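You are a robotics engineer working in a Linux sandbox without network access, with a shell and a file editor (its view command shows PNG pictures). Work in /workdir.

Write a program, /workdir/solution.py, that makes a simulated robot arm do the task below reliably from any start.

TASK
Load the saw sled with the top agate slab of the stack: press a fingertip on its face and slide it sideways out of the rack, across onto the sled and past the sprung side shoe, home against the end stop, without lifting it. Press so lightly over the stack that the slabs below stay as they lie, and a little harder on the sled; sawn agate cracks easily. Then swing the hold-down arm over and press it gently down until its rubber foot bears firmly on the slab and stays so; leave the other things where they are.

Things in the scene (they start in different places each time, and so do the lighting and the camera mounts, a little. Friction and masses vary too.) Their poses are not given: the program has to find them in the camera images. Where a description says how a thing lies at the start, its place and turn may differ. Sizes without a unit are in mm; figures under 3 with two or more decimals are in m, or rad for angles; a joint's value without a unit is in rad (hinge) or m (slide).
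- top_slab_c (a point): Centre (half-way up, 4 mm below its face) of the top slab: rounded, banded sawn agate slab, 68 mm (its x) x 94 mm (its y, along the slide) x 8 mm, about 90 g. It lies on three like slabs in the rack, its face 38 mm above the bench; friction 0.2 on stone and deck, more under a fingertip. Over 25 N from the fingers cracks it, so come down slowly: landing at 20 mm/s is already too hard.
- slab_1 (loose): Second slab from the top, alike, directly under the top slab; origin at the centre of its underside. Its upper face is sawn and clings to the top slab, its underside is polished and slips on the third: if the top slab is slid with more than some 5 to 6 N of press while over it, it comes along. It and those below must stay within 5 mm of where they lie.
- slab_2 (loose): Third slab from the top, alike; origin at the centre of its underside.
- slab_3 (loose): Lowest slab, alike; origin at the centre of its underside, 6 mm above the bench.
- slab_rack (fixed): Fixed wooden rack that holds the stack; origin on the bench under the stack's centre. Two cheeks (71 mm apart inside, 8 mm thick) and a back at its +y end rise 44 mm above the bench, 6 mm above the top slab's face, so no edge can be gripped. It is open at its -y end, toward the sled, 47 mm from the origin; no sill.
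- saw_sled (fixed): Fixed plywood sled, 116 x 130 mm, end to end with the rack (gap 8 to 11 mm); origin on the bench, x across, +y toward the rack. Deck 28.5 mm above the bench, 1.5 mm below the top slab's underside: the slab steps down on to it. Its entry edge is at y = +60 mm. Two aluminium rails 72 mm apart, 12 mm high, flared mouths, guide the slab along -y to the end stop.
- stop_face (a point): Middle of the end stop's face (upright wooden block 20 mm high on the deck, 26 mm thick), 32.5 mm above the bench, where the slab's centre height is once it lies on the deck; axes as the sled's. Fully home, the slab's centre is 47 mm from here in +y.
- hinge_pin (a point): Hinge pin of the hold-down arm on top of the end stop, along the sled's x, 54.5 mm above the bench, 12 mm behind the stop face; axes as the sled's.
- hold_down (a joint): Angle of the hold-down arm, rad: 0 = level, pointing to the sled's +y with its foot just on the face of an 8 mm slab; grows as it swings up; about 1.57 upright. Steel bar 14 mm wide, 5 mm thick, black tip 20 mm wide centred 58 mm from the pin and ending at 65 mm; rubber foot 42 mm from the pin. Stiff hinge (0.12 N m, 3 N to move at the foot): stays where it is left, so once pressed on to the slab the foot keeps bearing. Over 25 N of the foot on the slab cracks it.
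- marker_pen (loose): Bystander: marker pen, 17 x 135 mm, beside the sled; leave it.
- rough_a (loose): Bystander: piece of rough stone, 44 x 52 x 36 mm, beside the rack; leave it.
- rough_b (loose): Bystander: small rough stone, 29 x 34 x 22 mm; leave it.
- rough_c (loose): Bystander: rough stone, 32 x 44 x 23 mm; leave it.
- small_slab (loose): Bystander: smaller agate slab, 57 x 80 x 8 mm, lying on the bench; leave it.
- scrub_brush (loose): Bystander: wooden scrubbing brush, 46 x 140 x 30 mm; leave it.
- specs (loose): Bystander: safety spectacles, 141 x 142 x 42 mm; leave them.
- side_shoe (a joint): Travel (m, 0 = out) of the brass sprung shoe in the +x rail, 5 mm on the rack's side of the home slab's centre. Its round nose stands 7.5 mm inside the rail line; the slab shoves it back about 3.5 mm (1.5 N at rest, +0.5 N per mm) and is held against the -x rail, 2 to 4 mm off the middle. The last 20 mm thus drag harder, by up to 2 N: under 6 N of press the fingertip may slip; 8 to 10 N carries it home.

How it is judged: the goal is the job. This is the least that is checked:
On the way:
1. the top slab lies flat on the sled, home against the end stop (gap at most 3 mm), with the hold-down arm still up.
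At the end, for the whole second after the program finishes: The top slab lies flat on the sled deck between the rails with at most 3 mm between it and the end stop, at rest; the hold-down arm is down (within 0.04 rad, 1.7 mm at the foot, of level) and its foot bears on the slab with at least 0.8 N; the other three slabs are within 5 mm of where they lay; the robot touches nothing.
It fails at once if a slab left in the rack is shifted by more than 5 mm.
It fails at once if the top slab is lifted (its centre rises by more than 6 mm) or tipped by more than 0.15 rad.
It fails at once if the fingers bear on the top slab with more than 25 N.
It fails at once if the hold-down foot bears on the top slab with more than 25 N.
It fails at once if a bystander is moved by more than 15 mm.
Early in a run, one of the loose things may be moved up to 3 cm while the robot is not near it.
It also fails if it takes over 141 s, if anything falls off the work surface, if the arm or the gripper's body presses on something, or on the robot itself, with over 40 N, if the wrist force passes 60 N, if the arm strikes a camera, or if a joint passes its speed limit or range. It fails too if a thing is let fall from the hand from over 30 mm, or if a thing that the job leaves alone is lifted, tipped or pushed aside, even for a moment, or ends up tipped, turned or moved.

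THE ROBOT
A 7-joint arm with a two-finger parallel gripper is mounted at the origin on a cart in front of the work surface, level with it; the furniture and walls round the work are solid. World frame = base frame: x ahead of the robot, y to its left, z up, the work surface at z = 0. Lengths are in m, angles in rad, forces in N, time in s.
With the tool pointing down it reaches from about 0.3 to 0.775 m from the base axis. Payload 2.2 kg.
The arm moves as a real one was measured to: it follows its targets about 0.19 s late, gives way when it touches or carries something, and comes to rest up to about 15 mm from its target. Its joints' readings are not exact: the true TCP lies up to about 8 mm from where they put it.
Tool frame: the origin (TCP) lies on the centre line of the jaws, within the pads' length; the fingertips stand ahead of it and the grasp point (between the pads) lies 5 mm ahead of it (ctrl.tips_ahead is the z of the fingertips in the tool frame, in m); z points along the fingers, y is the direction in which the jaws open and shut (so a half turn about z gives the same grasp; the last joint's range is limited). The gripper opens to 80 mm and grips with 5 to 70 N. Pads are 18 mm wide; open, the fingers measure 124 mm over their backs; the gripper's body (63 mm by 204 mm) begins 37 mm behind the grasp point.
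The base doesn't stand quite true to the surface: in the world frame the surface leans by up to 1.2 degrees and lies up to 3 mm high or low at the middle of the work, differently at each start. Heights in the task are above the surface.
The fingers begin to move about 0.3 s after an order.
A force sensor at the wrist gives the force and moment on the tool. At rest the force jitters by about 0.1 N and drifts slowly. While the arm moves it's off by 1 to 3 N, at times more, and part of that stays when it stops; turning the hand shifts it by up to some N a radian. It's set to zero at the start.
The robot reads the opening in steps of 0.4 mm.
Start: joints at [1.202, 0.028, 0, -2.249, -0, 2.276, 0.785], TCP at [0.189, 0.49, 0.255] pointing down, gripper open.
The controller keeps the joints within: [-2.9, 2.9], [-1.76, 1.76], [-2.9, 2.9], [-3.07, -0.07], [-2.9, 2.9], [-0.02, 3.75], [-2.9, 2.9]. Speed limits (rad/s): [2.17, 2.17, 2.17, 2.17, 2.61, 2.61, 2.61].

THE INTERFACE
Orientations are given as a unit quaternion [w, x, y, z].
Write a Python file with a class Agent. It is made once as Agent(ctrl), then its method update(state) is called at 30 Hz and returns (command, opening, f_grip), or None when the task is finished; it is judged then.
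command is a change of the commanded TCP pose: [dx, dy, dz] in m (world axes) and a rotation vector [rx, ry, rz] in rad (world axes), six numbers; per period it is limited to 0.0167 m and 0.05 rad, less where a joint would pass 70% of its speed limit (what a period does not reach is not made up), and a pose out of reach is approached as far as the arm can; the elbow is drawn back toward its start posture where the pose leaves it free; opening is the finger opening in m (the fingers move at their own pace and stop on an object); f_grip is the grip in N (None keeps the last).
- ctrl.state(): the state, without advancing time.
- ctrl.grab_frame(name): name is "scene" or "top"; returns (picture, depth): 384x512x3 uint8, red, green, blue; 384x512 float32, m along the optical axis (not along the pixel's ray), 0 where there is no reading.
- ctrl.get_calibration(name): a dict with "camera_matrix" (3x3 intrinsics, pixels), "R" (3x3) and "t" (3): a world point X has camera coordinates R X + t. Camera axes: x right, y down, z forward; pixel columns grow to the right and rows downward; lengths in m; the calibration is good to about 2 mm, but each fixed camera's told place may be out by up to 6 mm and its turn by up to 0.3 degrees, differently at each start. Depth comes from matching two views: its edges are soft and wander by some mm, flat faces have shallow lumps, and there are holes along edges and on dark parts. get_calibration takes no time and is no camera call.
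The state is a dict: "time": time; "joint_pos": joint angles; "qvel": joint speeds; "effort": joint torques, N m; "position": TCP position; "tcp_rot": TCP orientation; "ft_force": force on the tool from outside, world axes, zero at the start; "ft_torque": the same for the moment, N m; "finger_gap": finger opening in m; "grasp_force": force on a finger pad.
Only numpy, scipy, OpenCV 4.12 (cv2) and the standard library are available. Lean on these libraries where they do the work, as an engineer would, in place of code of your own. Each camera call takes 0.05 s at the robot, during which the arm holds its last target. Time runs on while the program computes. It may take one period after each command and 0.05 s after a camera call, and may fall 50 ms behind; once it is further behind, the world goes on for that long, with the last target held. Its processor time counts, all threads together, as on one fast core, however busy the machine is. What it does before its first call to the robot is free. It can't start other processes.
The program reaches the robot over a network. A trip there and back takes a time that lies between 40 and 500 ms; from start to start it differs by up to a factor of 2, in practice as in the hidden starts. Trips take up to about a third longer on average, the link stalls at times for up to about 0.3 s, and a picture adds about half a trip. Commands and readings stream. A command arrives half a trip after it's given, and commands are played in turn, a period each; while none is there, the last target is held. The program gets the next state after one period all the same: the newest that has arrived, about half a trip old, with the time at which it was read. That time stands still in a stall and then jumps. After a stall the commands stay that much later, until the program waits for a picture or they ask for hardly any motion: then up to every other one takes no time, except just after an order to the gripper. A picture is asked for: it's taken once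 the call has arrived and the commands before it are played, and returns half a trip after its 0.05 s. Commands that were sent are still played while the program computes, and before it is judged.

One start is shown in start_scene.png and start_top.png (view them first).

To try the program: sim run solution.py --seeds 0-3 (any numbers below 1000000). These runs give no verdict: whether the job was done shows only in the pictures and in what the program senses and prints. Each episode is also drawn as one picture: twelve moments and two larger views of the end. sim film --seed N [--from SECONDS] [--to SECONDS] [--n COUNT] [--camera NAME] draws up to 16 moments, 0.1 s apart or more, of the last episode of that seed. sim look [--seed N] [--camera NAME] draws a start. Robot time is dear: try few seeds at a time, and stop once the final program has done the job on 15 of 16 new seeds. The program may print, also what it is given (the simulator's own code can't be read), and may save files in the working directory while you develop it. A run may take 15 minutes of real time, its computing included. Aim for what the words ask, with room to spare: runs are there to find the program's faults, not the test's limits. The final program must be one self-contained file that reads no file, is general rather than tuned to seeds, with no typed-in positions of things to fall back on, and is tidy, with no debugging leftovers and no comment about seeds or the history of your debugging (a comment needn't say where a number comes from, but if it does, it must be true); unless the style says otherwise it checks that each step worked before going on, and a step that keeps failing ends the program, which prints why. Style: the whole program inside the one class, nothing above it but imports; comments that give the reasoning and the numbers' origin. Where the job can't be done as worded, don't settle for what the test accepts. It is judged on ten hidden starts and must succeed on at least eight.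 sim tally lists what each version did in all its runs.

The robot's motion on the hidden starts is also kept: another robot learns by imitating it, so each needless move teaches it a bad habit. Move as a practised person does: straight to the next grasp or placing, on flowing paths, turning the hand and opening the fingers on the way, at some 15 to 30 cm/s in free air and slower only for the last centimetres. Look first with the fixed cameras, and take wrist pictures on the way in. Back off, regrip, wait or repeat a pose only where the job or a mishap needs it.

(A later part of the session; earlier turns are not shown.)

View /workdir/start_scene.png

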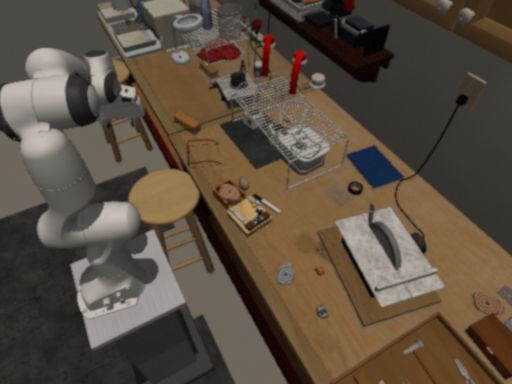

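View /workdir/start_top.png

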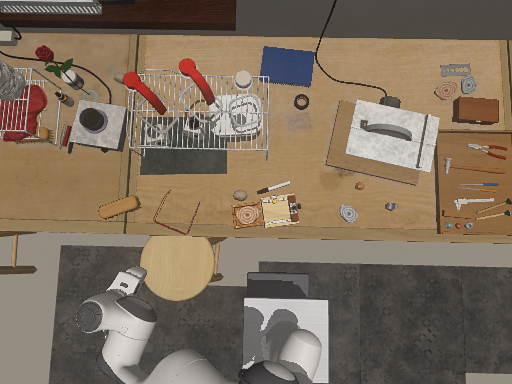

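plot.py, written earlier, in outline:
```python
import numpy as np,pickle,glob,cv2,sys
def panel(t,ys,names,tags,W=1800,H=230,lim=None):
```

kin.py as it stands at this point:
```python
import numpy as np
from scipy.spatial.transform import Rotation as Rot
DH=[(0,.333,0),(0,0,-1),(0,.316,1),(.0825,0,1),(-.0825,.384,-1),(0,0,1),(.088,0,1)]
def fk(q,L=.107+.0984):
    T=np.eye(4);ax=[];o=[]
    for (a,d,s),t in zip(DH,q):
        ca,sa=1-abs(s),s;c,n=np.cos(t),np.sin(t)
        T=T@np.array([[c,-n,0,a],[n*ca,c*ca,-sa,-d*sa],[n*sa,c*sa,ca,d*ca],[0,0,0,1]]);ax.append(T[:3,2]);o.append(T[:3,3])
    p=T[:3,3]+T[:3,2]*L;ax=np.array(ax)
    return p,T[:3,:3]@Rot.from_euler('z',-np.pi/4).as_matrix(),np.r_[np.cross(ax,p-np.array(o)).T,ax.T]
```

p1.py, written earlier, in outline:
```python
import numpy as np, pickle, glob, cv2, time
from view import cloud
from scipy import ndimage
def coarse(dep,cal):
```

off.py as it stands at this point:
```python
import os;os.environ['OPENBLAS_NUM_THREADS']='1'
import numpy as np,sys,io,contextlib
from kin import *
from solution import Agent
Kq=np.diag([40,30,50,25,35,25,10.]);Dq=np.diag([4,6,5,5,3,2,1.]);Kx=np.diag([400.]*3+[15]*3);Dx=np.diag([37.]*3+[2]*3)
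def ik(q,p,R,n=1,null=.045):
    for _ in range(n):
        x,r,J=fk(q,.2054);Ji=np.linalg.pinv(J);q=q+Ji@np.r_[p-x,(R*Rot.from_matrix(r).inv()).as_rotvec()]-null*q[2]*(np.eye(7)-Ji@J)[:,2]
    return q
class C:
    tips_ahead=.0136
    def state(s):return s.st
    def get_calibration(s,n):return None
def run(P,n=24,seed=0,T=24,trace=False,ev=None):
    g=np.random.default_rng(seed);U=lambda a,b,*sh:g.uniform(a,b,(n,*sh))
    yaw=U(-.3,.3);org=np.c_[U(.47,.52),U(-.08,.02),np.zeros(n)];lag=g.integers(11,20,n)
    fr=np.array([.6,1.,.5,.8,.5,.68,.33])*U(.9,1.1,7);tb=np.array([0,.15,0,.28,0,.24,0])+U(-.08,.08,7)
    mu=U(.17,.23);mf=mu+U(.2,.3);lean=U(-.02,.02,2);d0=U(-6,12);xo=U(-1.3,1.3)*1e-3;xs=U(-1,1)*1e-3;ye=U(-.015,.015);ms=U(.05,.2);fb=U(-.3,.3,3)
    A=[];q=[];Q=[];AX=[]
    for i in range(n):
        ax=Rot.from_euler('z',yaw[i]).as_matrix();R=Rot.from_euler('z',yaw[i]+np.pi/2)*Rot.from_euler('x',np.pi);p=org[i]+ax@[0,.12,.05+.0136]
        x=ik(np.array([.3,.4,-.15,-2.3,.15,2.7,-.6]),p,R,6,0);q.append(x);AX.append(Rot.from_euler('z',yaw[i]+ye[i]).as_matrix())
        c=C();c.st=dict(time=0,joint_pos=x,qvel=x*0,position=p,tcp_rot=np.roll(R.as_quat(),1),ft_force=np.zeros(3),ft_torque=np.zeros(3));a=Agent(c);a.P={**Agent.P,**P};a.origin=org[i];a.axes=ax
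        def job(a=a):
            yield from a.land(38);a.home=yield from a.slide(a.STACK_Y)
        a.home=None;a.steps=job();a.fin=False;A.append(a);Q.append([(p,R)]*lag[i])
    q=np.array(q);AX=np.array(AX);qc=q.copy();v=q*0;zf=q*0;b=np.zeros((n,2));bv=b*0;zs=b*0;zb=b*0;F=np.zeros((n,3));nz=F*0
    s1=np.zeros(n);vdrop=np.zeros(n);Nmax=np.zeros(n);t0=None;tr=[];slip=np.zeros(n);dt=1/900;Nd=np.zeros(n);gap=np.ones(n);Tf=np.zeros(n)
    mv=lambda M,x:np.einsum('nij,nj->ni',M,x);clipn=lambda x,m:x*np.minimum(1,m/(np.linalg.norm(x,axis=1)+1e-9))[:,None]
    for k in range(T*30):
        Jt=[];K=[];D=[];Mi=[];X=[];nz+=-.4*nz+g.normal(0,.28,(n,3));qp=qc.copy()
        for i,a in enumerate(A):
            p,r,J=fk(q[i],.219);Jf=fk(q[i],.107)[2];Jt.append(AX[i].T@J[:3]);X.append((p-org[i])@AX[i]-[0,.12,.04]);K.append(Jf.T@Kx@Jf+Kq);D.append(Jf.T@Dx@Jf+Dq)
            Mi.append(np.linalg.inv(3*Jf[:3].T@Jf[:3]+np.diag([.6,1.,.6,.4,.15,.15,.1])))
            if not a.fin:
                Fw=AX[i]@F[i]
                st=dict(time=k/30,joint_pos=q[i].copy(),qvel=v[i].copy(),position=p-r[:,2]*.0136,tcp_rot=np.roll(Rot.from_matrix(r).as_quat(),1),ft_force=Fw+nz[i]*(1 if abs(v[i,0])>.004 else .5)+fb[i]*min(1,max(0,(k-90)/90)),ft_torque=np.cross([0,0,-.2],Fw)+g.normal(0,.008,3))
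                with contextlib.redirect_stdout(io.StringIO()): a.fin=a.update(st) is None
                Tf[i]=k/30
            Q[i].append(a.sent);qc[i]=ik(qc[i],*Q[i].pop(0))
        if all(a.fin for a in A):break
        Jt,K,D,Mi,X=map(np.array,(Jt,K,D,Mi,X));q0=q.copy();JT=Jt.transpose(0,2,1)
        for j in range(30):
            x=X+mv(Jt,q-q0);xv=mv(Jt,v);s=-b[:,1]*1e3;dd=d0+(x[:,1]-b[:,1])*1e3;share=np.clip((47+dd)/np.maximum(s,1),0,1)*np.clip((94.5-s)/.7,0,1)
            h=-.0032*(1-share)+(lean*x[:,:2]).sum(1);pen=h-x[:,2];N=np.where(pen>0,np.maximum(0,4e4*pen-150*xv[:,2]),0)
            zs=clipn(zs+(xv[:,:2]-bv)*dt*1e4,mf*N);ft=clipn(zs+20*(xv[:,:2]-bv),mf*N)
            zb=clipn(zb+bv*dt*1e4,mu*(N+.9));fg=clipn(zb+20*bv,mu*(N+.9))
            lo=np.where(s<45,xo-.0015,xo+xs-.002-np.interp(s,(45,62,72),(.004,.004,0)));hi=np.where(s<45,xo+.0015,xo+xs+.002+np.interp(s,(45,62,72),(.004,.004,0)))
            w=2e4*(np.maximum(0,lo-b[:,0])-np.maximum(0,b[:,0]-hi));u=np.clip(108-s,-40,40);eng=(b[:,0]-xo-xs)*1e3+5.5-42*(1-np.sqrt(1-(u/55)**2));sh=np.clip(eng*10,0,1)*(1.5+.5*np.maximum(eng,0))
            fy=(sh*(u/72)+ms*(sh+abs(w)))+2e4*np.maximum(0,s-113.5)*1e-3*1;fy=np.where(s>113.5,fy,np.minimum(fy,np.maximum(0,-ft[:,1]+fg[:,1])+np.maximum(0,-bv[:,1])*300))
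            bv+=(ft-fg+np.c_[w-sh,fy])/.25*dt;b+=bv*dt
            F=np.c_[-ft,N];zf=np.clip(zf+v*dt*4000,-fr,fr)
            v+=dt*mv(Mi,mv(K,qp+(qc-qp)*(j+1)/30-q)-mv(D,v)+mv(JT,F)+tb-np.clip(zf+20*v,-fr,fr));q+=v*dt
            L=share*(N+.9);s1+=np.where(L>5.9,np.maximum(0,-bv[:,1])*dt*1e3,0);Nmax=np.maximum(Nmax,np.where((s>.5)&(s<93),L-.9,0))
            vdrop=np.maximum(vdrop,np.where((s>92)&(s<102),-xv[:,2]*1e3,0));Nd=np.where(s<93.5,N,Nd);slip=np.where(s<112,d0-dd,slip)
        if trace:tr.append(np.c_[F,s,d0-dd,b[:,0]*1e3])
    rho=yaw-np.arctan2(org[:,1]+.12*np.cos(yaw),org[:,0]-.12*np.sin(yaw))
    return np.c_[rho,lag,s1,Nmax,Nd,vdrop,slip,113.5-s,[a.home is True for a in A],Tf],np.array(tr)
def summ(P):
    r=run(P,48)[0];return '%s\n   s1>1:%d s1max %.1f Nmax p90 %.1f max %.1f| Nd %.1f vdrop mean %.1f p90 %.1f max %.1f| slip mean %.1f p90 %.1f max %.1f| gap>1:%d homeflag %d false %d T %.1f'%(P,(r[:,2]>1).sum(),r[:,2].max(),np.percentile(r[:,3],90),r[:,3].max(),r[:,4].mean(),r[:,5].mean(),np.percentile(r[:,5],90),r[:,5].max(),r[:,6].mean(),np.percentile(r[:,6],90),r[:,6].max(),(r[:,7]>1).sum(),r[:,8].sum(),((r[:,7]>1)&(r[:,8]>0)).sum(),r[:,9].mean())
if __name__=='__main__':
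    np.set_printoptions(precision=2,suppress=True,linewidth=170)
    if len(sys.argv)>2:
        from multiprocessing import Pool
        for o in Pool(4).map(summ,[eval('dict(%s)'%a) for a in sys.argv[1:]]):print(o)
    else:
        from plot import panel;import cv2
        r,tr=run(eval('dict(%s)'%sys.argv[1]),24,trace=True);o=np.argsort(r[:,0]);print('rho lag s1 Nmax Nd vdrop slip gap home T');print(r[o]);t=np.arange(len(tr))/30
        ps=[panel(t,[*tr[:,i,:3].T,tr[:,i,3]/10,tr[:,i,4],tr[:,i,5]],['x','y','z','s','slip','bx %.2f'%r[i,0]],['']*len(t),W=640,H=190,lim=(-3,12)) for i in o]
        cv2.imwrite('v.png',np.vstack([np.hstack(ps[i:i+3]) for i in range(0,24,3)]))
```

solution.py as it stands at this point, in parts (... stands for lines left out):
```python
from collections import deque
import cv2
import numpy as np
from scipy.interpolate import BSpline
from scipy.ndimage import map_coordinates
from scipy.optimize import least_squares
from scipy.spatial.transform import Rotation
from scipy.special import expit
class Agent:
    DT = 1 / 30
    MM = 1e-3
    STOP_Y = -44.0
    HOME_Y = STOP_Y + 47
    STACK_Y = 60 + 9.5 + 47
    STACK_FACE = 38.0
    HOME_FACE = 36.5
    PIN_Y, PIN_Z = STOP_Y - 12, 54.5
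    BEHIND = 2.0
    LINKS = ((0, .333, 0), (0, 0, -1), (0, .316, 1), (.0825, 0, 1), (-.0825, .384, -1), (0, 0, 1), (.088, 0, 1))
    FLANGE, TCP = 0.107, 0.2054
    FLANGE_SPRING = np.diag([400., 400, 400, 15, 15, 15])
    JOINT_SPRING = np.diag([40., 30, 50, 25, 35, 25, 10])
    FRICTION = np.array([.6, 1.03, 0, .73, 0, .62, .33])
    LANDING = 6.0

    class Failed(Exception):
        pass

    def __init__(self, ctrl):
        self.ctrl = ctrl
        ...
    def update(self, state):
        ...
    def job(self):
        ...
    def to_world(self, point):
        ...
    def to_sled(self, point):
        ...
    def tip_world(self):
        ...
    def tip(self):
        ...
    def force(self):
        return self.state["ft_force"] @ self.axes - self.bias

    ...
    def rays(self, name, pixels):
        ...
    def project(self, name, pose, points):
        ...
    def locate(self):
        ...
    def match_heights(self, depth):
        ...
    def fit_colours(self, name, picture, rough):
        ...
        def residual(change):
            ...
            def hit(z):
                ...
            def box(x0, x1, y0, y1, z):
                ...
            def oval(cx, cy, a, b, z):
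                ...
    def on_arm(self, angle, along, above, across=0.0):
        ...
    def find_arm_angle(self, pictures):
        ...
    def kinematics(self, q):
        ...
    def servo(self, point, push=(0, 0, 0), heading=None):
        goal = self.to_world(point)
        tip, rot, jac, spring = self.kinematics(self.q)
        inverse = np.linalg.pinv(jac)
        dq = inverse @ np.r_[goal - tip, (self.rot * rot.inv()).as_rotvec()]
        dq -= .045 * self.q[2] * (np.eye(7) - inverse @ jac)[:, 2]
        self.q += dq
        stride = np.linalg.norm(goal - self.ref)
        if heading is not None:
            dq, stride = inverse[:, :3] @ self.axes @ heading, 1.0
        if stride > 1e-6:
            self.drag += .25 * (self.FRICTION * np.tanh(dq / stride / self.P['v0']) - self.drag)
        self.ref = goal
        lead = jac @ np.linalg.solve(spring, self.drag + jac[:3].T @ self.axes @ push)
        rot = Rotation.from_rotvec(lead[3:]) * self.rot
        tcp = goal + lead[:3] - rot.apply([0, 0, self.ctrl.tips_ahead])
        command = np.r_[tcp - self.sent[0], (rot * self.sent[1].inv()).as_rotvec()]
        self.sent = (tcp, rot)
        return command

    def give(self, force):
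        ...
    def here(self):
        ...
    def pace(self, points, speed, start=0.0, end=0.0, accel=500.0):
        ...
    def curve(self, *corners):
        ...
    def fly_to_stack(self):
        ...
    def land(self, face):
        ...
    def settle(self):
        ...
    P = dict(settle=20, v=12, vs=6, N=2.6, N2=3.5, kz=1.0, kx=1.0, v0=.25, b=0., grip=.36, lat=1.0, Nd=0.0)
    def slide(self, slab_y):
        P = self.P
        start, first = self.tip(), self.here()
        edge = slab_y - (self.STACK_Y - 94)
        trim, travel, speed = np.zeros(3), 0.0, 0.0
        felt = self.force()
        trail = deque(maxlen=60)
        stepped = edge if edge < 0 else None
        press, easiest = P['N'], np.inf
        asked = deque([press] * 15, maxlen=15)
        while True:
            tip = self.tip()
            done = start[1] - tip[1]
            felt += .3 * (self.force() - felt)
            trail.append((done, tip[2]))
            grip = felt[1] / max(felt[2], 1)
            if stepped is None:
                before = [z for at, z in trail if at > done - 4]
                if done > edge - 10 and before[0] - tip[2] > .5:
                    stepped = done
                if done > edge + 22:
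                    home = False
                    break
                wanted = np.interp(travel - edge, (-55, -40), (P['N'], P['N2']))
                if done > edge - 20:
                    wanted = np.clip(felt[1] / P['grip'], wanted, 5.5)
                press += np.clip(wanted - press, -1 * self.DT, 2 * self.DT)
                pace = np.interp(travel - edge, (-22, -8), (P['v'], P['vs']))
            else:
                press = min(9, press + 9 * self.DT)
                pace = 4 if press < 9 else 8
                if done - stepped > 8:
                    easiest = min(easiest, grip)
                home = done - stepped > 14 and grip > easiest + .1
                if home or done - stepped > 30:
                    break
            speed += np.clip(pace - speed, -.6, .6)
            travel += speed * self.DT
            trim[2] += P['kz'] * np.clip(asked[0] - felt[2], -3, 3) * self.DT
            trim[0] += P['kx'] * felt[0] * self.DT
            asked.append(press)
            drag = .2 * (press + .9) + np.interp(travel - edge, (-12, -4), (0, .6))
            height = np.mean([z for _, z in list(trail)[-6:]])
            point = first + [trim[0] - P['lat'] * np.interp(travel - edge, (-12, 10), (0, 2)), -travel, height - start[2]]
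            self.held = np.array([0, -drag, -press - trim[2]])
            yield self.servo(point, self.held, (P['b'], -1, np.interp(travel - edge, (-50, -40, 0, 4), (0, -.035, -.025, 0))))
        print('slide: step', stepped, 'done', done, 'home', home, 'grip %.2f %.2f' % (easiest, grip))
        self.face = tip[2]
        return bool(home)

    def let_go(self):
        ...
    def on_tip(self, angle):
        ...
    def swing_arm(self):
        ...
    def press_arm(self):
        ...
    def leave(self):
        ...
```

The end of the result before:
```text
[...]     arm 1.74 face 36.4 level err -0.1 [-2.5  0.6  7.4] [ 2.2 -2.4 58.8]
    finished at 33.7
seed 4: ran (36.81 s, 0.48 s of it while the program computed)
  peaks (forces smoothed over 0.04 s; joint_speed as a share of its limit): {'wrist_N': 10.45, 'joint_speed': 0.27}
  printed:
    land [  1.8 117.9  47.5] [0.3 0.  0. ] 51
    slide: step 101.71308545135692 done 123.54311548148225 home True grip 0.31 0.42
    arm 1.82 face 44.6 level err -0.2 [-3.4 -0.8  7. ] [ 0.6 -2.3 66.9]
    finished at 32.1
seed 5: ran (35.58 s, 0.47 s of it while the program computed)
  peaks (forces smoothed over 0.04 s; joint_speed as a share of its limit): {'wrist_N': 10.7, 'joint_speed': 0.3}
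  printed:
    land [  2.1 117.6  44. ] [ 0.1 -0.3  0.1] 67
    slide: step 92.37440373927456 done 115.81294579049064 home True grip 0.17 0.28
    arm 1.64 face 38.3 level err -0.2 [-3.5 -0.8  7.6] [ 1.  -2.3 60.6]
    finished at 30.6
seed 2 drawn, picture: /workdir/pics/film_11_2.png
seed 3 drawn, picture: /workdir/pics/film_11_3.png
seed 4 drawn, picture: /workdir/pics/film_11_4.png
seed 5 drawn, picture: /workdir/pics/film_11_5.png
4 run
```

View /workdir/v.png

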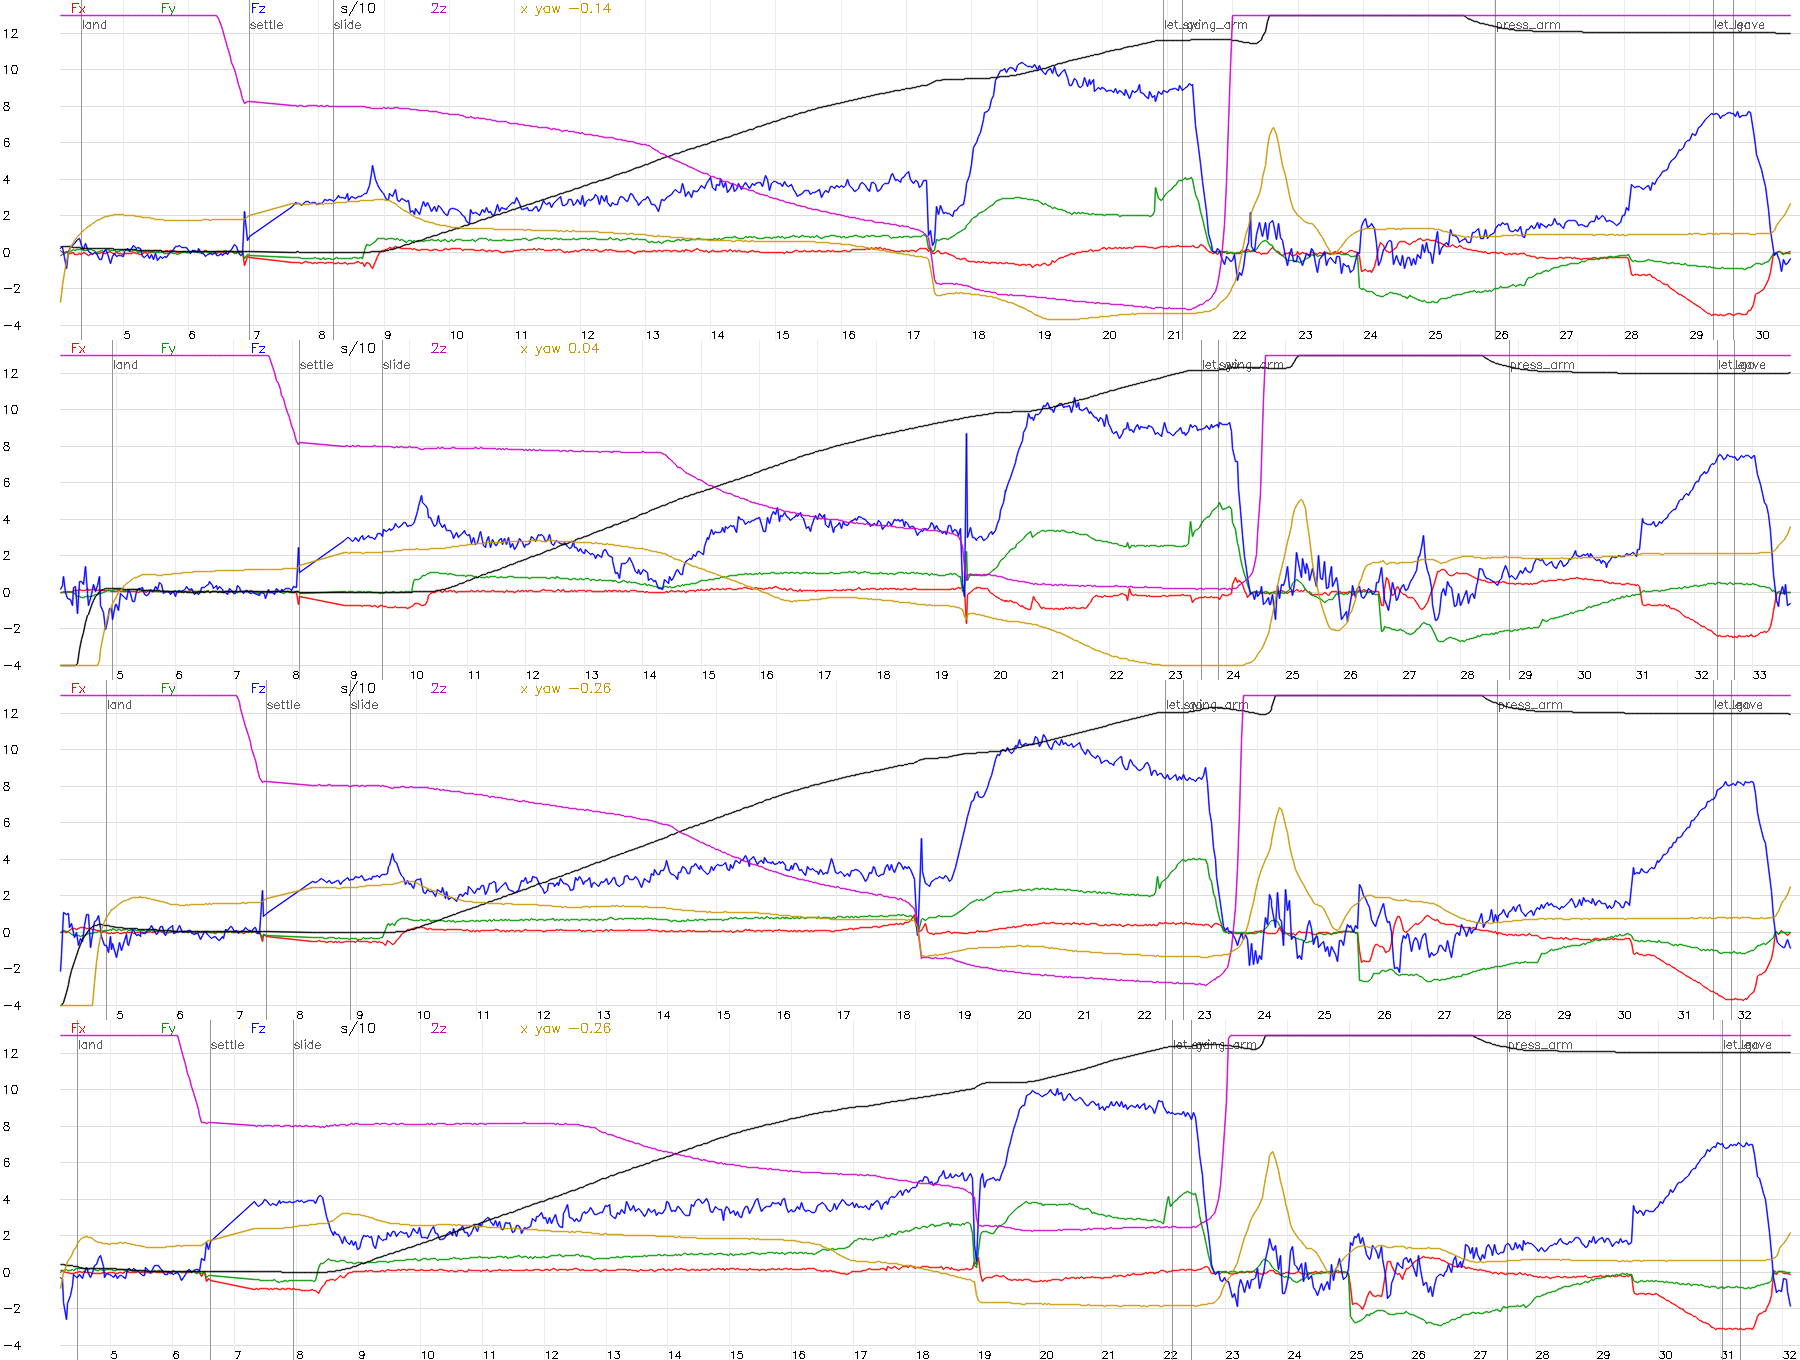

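```bash
cd /workdir; cat > ev.py <<'E'
from plot import *;from kin import *
from p1 import ortho
from scipy.ndimage import gaussian_filter as gf
np.set_printoptions(precision=1,suppress=True,linewidth=170)
ims=[]
def shift(a,b,c0,r0=0,hw=(52,76)):
    f=lambda im:gf(im[...,1].astype('f4')/(im[...,0]+1.),1.5)
    T=f(a)[160-hw[0]:160+hw[0],147-hw[1]:147+hw[1]];S=f(b)[160-hw[0]-24:160+hw[0]+24,c0-hw[1]-24:c0+hw[1]+24];r=cv2.matchTemplate(S,T,cv2.TM_CCOEFF_NORMED);i,j=np.unravel_index(r.argmax(),r.shape);return np.array([-(i-24)/2,-(j-24)/2]),round(float(r.max()),2)
n=int(sys.argv[1]);R=[]
for i in range(-n,0):
    d=load(i);t=d['t'];q=d['g']('joint_pos');qd=d['g']('qvel');k=np.nonzero(d['tag']=='slide')[0];F=d['F']-d['refs'][-1][3];p=d['p'];s=p[k[0],1]-p[k,1]
    vz=np.array([(fk(q[j],.219)[2]@qd[j])[2]*1e3 for j in k]);m=np.where(s>80,vz,0).argmin();j=k[m];Fs=gf(F[:,2],2)
    mid=k[(s>1)&(s<50)];lo=k[(s>1)&(s<80)]
    print('T %.1f yaw %5.2f land z %.1f| N stack max %.1f min %.1f| drop at %.0f N %.1f h %.2f v %.0f peak %.0f| Nmax %.1f'%(t[-1],d['pose'][2],p[k[0],2],Fs[mid].max(),Fs[lo].min(),s[m],Fs[j-12:j-6].mean(),p[j-6,2]-p[j+5,2],-vz[m],F[j-3:j+8,2].max(),Fs[k].max()),end=' ')
    a=ortho(d['pics'][0][2][0],d['cal']['top'],d['seen']['top'],.038);row=[a]
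    post=[x for x in d['pics'] if x[0]=='top' and x[1]=='post']
    if post:
        b=ortho(post[-1][2][0],d['cal']['top'],d['seen']['top'],.030);c=ortho(post[-1][2][0],d['cal']['top'],d['seen']['top'],.0365);row.append(c)
        print('slab1',*shift(a,b,147),'top-home',*shift(a,c,147+227),end='')
    print()
    for nm,tg,f,st in d['pics'][2:3]:
        if tg=='post':continue
        cal=d['cal'][nm];seen=d['seen']['scene'];P=fk(st['joint_pos'],.219)[0];loc=(P-np.r_[d['pose'][:2],0])@d['R'];loc[2]=.038
        Rs=Rot.from_euler('z',seen[2]).as_matrix();o=np.r_[seen[:2],0]
        def pr(x):c=cal['camera_matrix']@(cal['R']@(o+Rs@x)+cal['t']);return c[:2]/c[2]
        u,v=pr(loc).astype(int);im=255*(f[0][v-16:v+16,u-16:u+16]/255)**.6
        im=cv2.resize(im.astype('u1'),None,fx=10,fy=10,interpolation=cv2.INTER_CUBIC)
        pts=np.array([(pr(loc+[a*.008,-.009,z])-[u-16,v-16]+.5)*10 for a,z in((1,0),(1,.018),(-1,.018),(-1,0))]).astype(int);cv2.polylines(im,[pts],True,(0,255,0),1);row.append(im)
    R.append(np.hstack(row)[...,::-1] if len(sys.argv)<3 else cv2.resize(row[1][...,::-1],None,fx=.75,fy=.75))
if len(sys.argv)<3:cv2.imwrite('v.png',np.vstack(R))
else:
    R+=[R[0]*0]*(-len(R)%4);cv2.imwrite('v.png',np.vstack([np.hstack(R[i:i+4]) for i in range(0,len(R),4)]))
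E
python ev.py 6
```

View /workdir/v.png

```text
T 27.3 yaw -0.29 land z 46.1| N stack max 2.9 min 2.0| drop at 93 N 5.4 h 1.83 v 22 peak 9| Nmax 10.5 
Traceback (most recent call last):
  File "/workdir/ev.py", line 19, in <module>
    print('slab1',*shift(a,b,147),'top-home',*shift(a,c,147+227),end='')
                   ~~~~~^^^^^^^^^
  File "/workdir/ev.py", line 8, in shift
    T=f(a)[160-hw[0]:160+hw[0],147-hw[1]:147+hw[1]];S=f(b)[160-hw[0]-24:160+hw[0]+24,c0-hw[1]-24:c0+hw[1]+24];r=cv2.matchTemplate(S,T,cv2.TM_CCOEFF_NORMED);i,j=np.unravel_index(r.argmax(),r.shape);return np.array([-(i-24)/2,-(j-24)/2]),round(float(r.max()),2)
                                                                                                                ~~~~~~~~~~~~~~~~~^^^^^^^^^^^^^^^^^^^^^^^^^^
cv2.error: OpenCV(4.12.0) /io/opencv/modules/imgproc/src/templmatch.cpp:1168: error: (-215:Assertion failed) (depth == CV_8U || depth == CV_32F) && type == _templ.type() && _img.dims() <= 2 in function 'matchTemplate'
```

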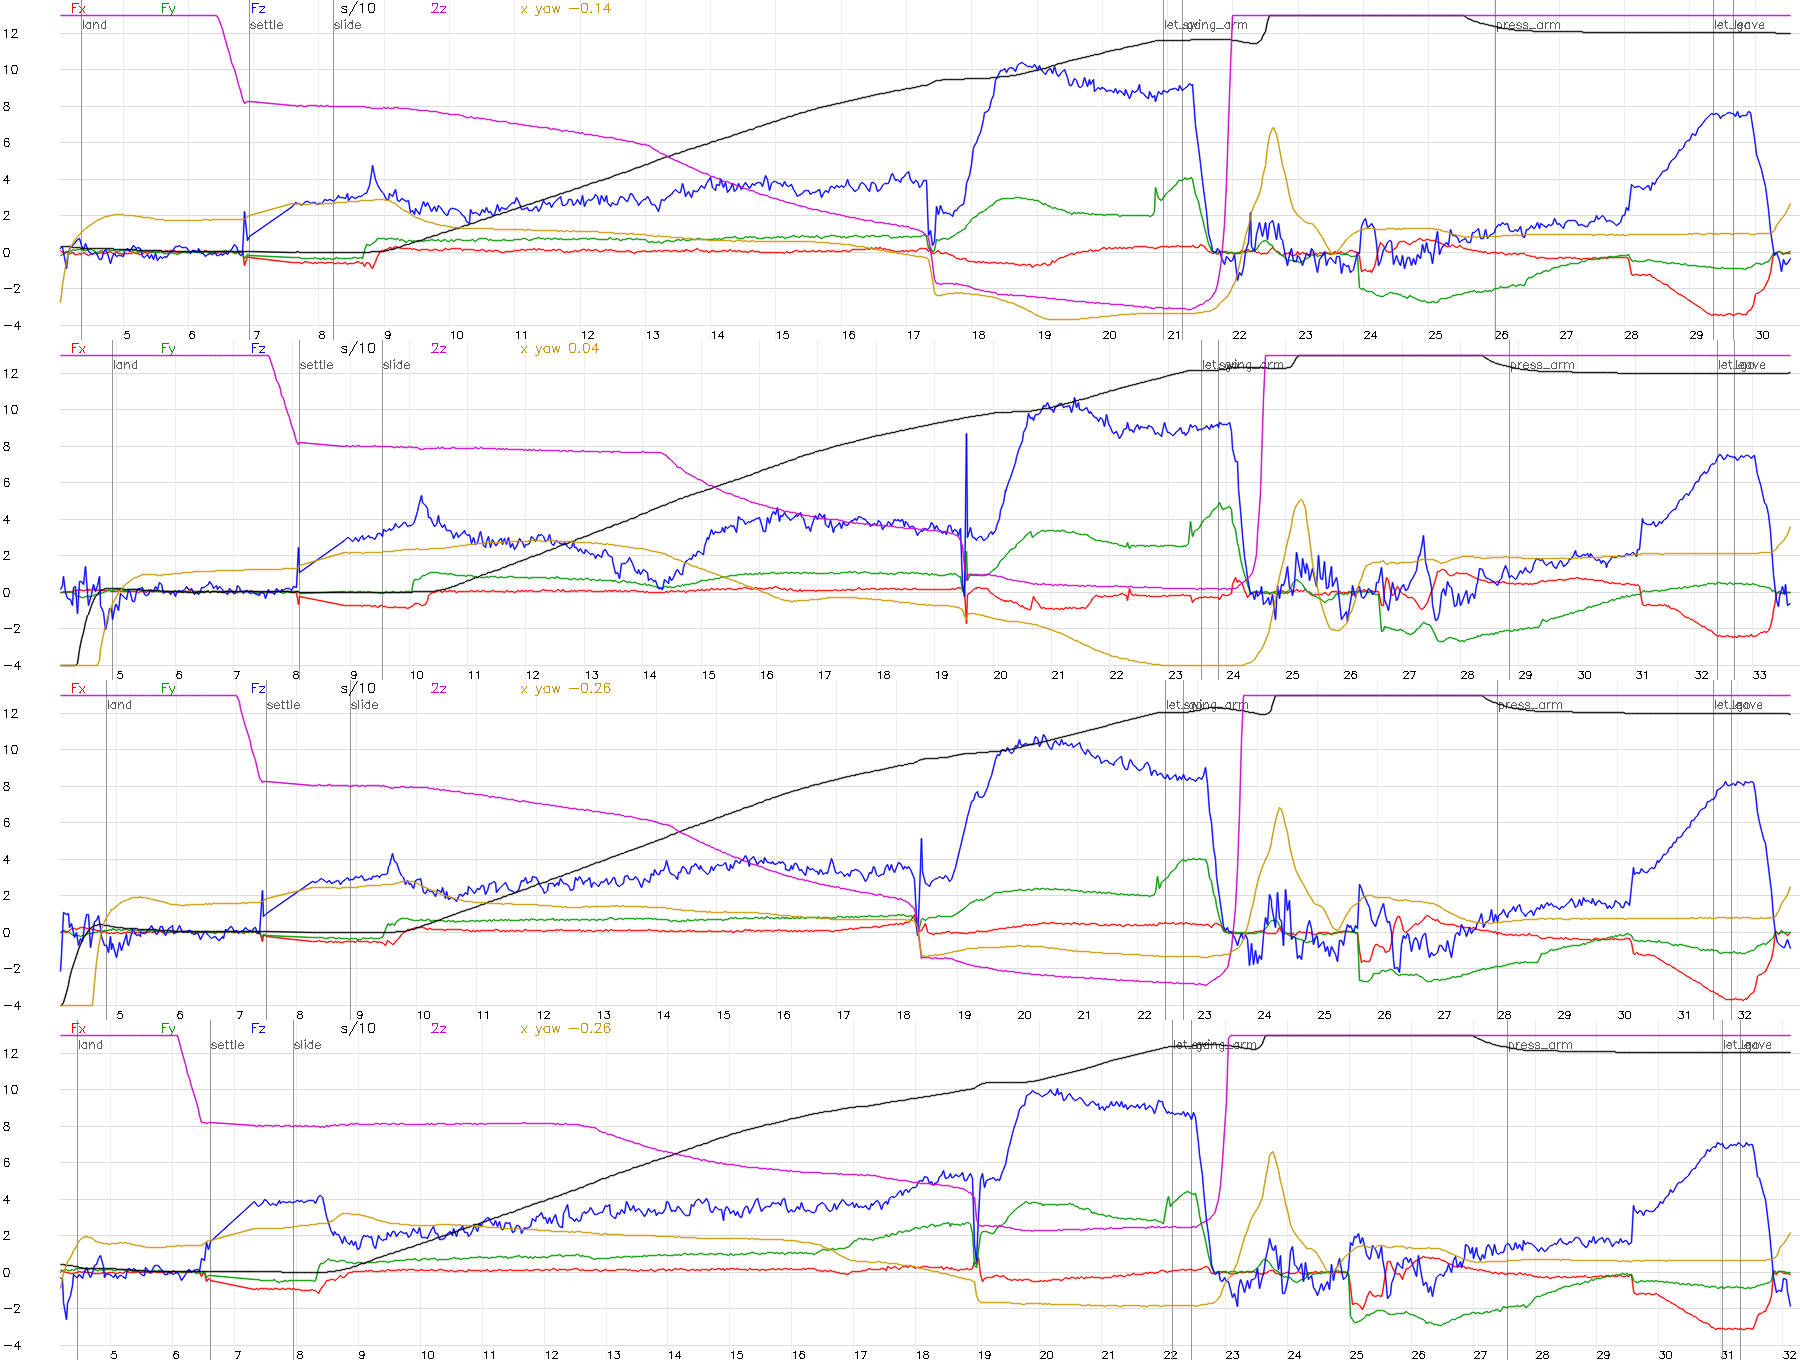

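```bash
cd /workdir; sed -i "s|/(im\[...,0\]+1.),1.5)|/(im[...,0]+1.),1.5).astype('f4')|" ev.py; python ev.py 6
```

View /workdir/v.png

```text
T 27.3 yaw -0.29 land z 46.1| N stack max 2.9 min 2.0| drop at 93 N 5.4 h 1.83 v 22 peak 9| Nmax 10.5 slab1 [1.  1.5] 0.95 top-home [-2.5  5.5] 0.42
T 28.7 yaw  0.27 land z 45.0| N stack max 6.1 min 0.9| drop at 103 N 8.7 h 1.22 v 16 peak 29| Nmax 11.1 slab1 [-1.   0.5] 0.97 top-home [-3.5  3. ] 0.47
T 30.5 yaw -0.14 land z 43.9| N stack max 3.1 min 1.9| drop at 93 N 4.0 h 1.44 v 13 peak 4| Nmax 10.3 slab1 [-0.5  1. ] 0.97 top-home [-3.  3.] 0.54
T 33.6 yaw  0.04 land z 40.3| N stack max 3.7 min 0.4| drop at 96 N 3.4 h 1.14 v 19 peak 9| Nmax 10.2 slab1 [ 0.5 -2.5] 0.95 top-home [-0.5 -0.5] 0.43
T 32.9 yaw -0.26 land z 43.8| N stack max 3.2 min 1.9| drop at 94 N 3.6 h 1.52 v 17 peak 5| Nmax 10.5 slab1 [1. 0.] 0.99 top-home [-1.  2.] 0.24
T 32.1 yaw -0.26 land z 47.4| N stack max 3.3 min 1.5| drop at 102 N 5.3 h 0.99 v 18 peak 5| Nmax 9.8 slab1 [ 0.5 -1.5] 0.95 top-home [-2.  -0.5] 0.51
```

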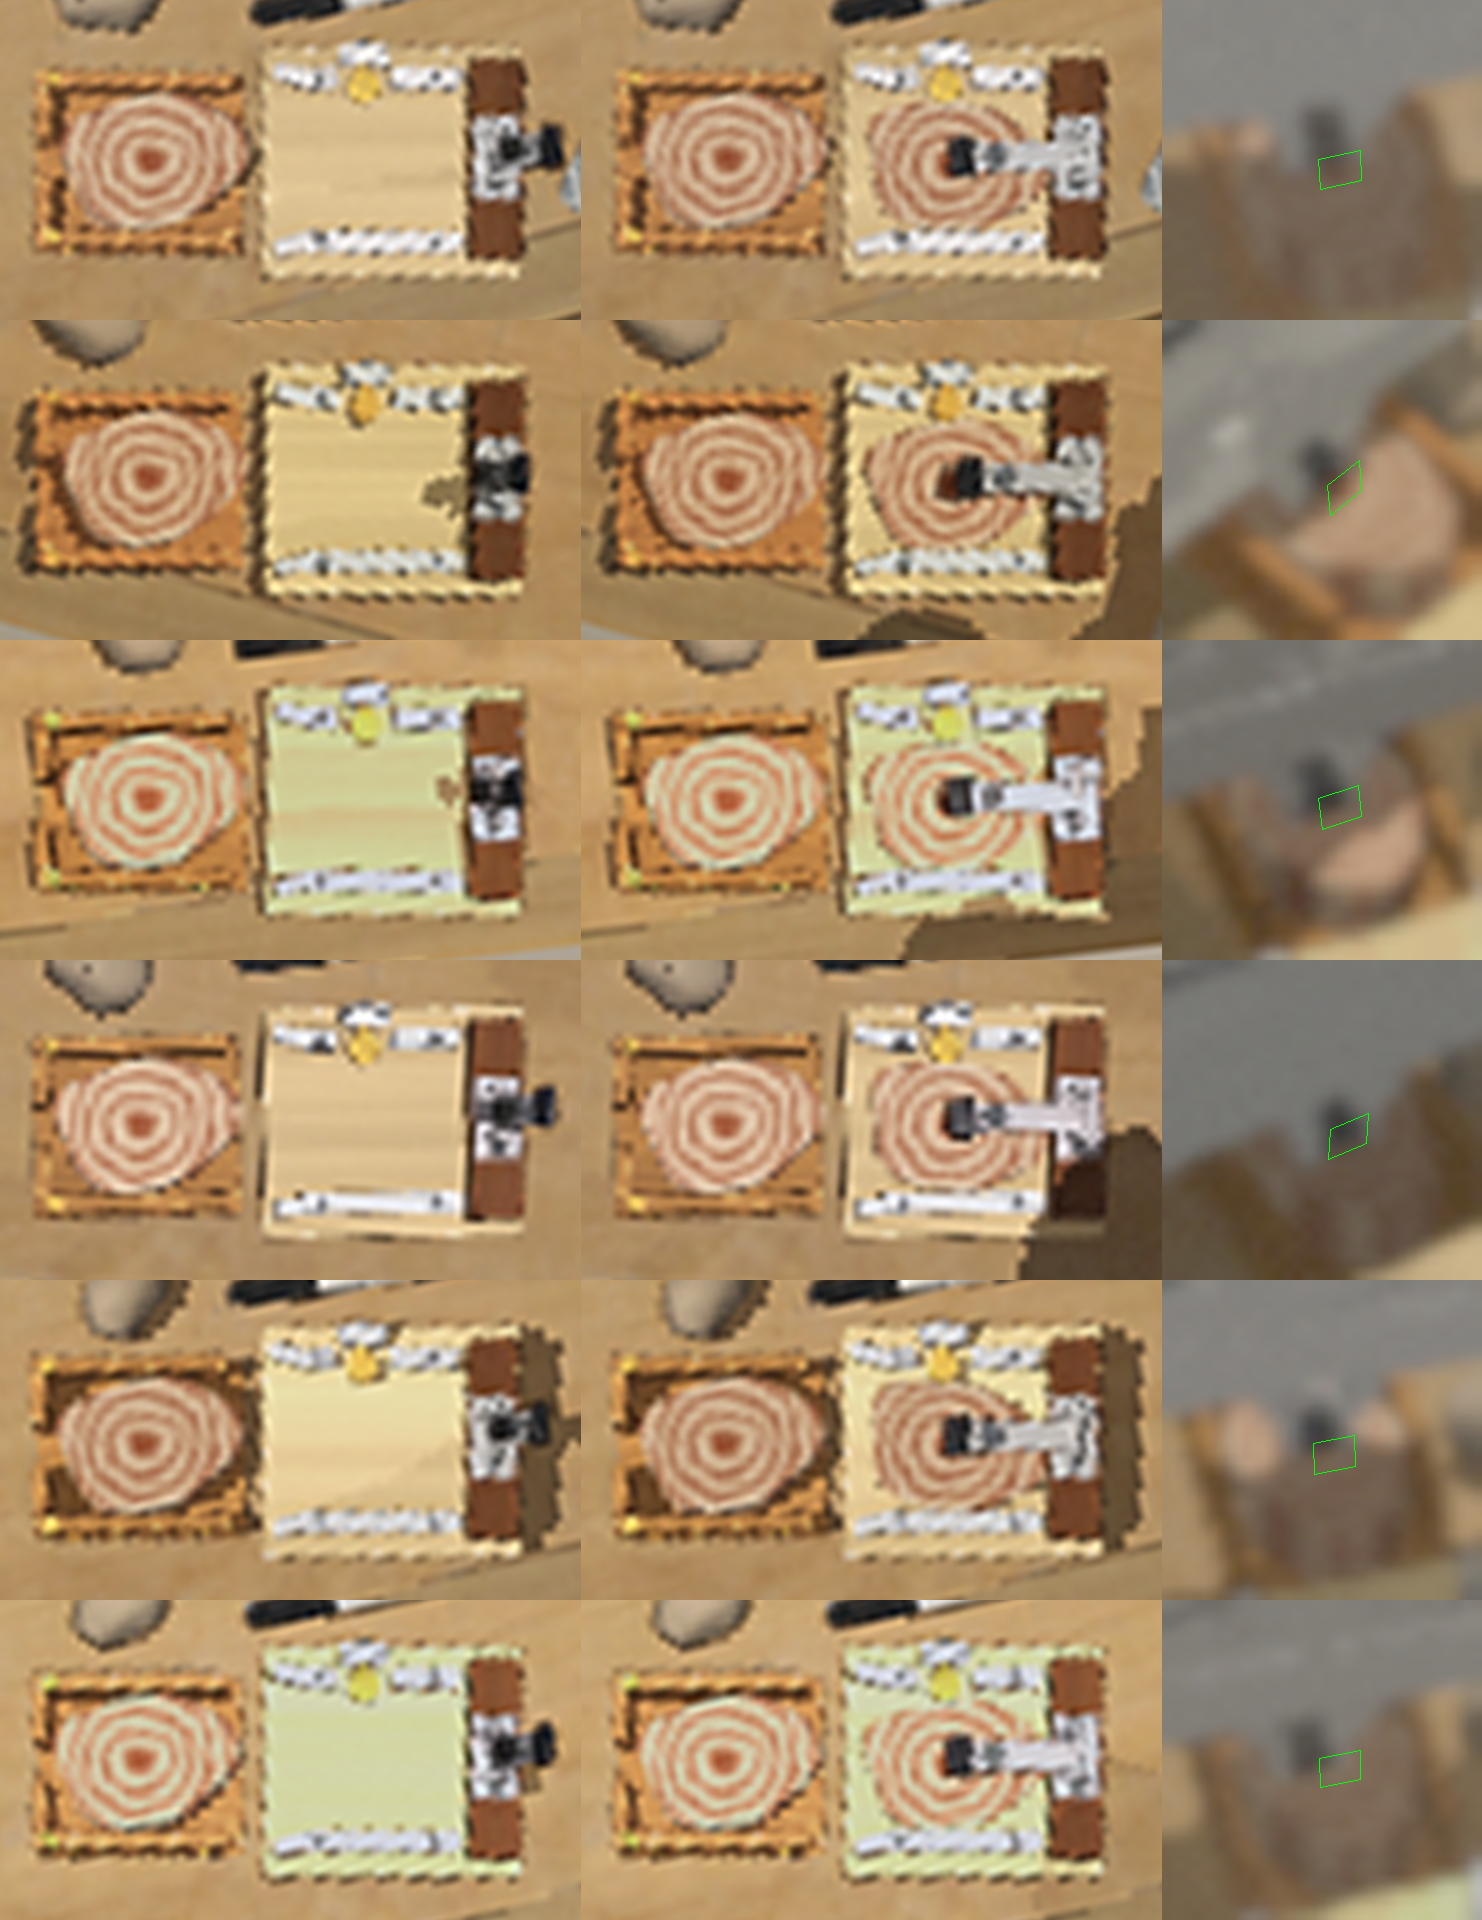

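```bash
cd /workdir; python - <<'E'
s=open('solution.py').read()
s=s.replace('''        return self.state["ft_force"] @ self.axes - self.bias
''','''        moment, force = self.state["ft_torque"] @ self.axes, self.state["ft_force"] @ self.axes
        return np.array([-moment[1] / .205, moment[0] / .205, force[2]]) - self.bias
''')
s=s.replace("self.drag + jac[:3].T","self.drag + self.TORQUE_BIAS + jac[:3].T").replace("    LANDING = 6.0","    TORQUE_BIAS = np.array([0, -.15, 0, -.28, 0, -.24, 0])\n    LANDING = 6.0").replace("[.6, 1.03, 0, .73, 0, .62, .33]","[.6, 1.0, 0, .8, 0, .68, .33]")
s=s.replace("wanted = np.interp(travel - edge, (-55, -40), (P['N'], P['N2']))","wanted = np.interp(travel - edge, (-62, -48, -28, -14), (P['N'], P['N2'], P['N2'], P['N3']))").replace("N2=3.5,","N2=3.5, N3=2.7, cap=5.5, up=2,").replace("wanted, 5.5)","wanted, P['cap'])").replace("-1 * self.DT, 2 * self.DT","-1 * self.DT, P['up'] * self.DT")
s=s.replace("if done - stepped > 8:","if done - stepped > 8 and done > 2 and felt[2] > 6:").replace("easiest + .1","easiest + .08")
open('solution.py','w').write(s)
s=open('off.py').read()
s=s.replace("share=np.clip((47+dd)/np.maximum(s,1),0,1)*np.clip((94.5-s)/.7,0,1)","fell|=s>94;share=np.clip((47+dd)/np.maximum(s,1),0,1)*~fell").replace("gap=np.ones(n);","gap=np.ones(n);fell=np.zeros(n,bool);wid=U(22,50);")
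s=s.replace("(u/55)**2","np.minimum(1,(u/wid)**2)").replace("u/72","u/90").replace("d0=U(-6,12)","d0=U(-6,8)").replace("ms=U(.05,.2)","ms=U(.03,.17)").replace("mf=mu+U(.2,.3)","mf=mu+U(.22,.3)")
open('off.py','w').write(s)
E
time python off.py "" "N3=3.5" "kz=1.4" "kz=.7" "v=9" "v=15" "kx=2" "kx=.4" "v0=.12" "v0=.4" "b=.04" "b=-.04" "cap=6.5" "grip=.32" "lat=0" "N=3" 
```

```text
{}
   s1>1:0 s1max 0.0 Nmax p90 4.3 max 4.9| Nd 3.5 vdrop mean 15.7 p90 23.7 max 26.1| slip mean 7.8 p90 15.4 max 28.9| gap>1:2 homeflag 46 false 0 T 16.9
{'N3': 3.5}
   s1>1:0 s1max 0.0 Nmax p90 4.3 max 4.9| Nd 4.1 vdrop mean 18.7 p90 26.3 max 28.9| slip mean 6.2 p90 10.3 max 28.1| gap>1:1 homeflag 47 false 0 T 16.7
{'kz': 1.4}
   s1>1:0 s1max 0.0 Nmax p90 4.5 max 4.6| Nd 3.4 vdrop mean 16.0 p90 24.1 max 33.6| slip mean 8.2 p90 15.3 max 28.5| gap>1:3 homeflag 46 false 1 T 17.0
{'kz': 0.7}
   s1>1:1 s1max 5.3 Nmax p90 4.5 max 5.2| Nd 3.6 vdrop mean 16.4 p90 24.8 max 28.8| slip mean 7.2 p90 14.1 max 30.6| gap>1:2 homeflag 46 false 0 T 16.8
{'v': 9}
   s1>1:0 s1max 0.0 Nmax p90 4.3 max 4.8| Nd 3.5 vdrop mean 16.4 p90 23.7 max 28.0| slip mean 7.5 p90 17.0 max 28.9| gap>1:2 homeflag 46 false 0 T 19.1
{'v': 15}
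   s1>1:1 s1max 1.4 Nmax p90 4.5 max 5.1| Nd 3.5 vdrop mean 15.9 p90 24.1 max 29.1| slip mean 7.8 p90 15.3 max 30.6| gap>1:2 homeflag 46 false 0 T 15.6
{'kx': 2}
   s1>1:0 s1max 0.0 Nmax p90 4.4 max 4.9| Nd 3.5 vdrop mean 16.3 p90 24.2 max 29.7| slip mean 7.0 p90 14.2 max 29.1| gap>1:2 homeflag 46 false 0 T 16.8
{'kx': 0.4}
   s1>1:0 s1max 0.0 Nmax p90 4.4 max 4.9| Nd 3.5 vdrop mean 15.2 p90 23.6 max 25.4| slip mean 8.3 p90 16.6 max 28.7| gap>1:3 homeflag 45 false 0 T 16.9
{'v0': 0.12}
   s1>1:0 s1max 0.0 Nmax p90 4.4 max 5.0| Nd 3.5 vdrop mean 16.2 p90 24.0 max 27.5| slip mean 7.0 p90 14.6 max 29.5| gap>1:2 homeflag 46 false 0 T 16.8
{'v0': 0.4}
   s1>1:0 s1max 0.0 Nmax p90 4.3 max 4.9| Nd 3.5 vdrop mean 15.5 p90 24.0 max 26.1| slip mean 8.0 p90 15.9 max 28.8| gap>1:2 homeflag 46 false 0 T 17.0
{'b': 0.04}
   s1>1:1 s1max 5.4 Nmax p90 4.6 max 5.3| Nd 3.6 vdrop mean 15.8 p90 23.5 max 27.8| slip mean 7.9 p90 15.7 max 30.0| gap>1:4 homeflag 45 false 1 T 16.9
{'b': -0.04}
   s1>1:0 s1max 0.0 Nmax p90 4.3 max 4.5| Nd 3.4 vdrop mean 15.8 p90 24.2 max 27.0| slip mean 7.2 p90 15.2 max 29.0| gap>1:2 homeflag 46 false 0 T 16.8
{'cap': 6.5}
   s1>1:0 s1max 0.0 Nmax p90 4.3 max 4.9| Nd 3.5 vdrop mean 15.8 p90 23.7 max 26.1| slip mean 7.7 p90 15.4 max 28.9| gap>1:2 homeflag 46 false 0 T 16.9
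{'grip': 0.32}
   s1>1:0 s1max 0.0 Nmax p90 4.3 max 4.9| Nd 3.7 vdrop mean 17.2 p90 26.3 max 29.3| slip mean 6.0 p90 9.6 max 18.4| gap>1:0 homeflag 48 false 0 T 16.8
{'lat': 0}
   s1>1:0 s1max 0.0 Nmax p90 4.3 max 4.9| Nd 3.4 vdrop mean 14.7 p90 23.8 max 26.8| slip mean 8.9 p90 16.5 max 28.7| gap>1:4 homeflag 44 false 0 T 16.9
{'N': 3}
   s1>1:2 s1max 8.9 Nmax p90 4.5 max 5.5| Nd 3.5 vdrop mean 15.7 p90 23.7 max 26.2| slip mean 7.5 p90 15.2 max 28.9| gap>1:2 homeflag 46 false 0 T 16.9

real	1m45.875s
user	6m50.714s
sys	0m0.211s
```

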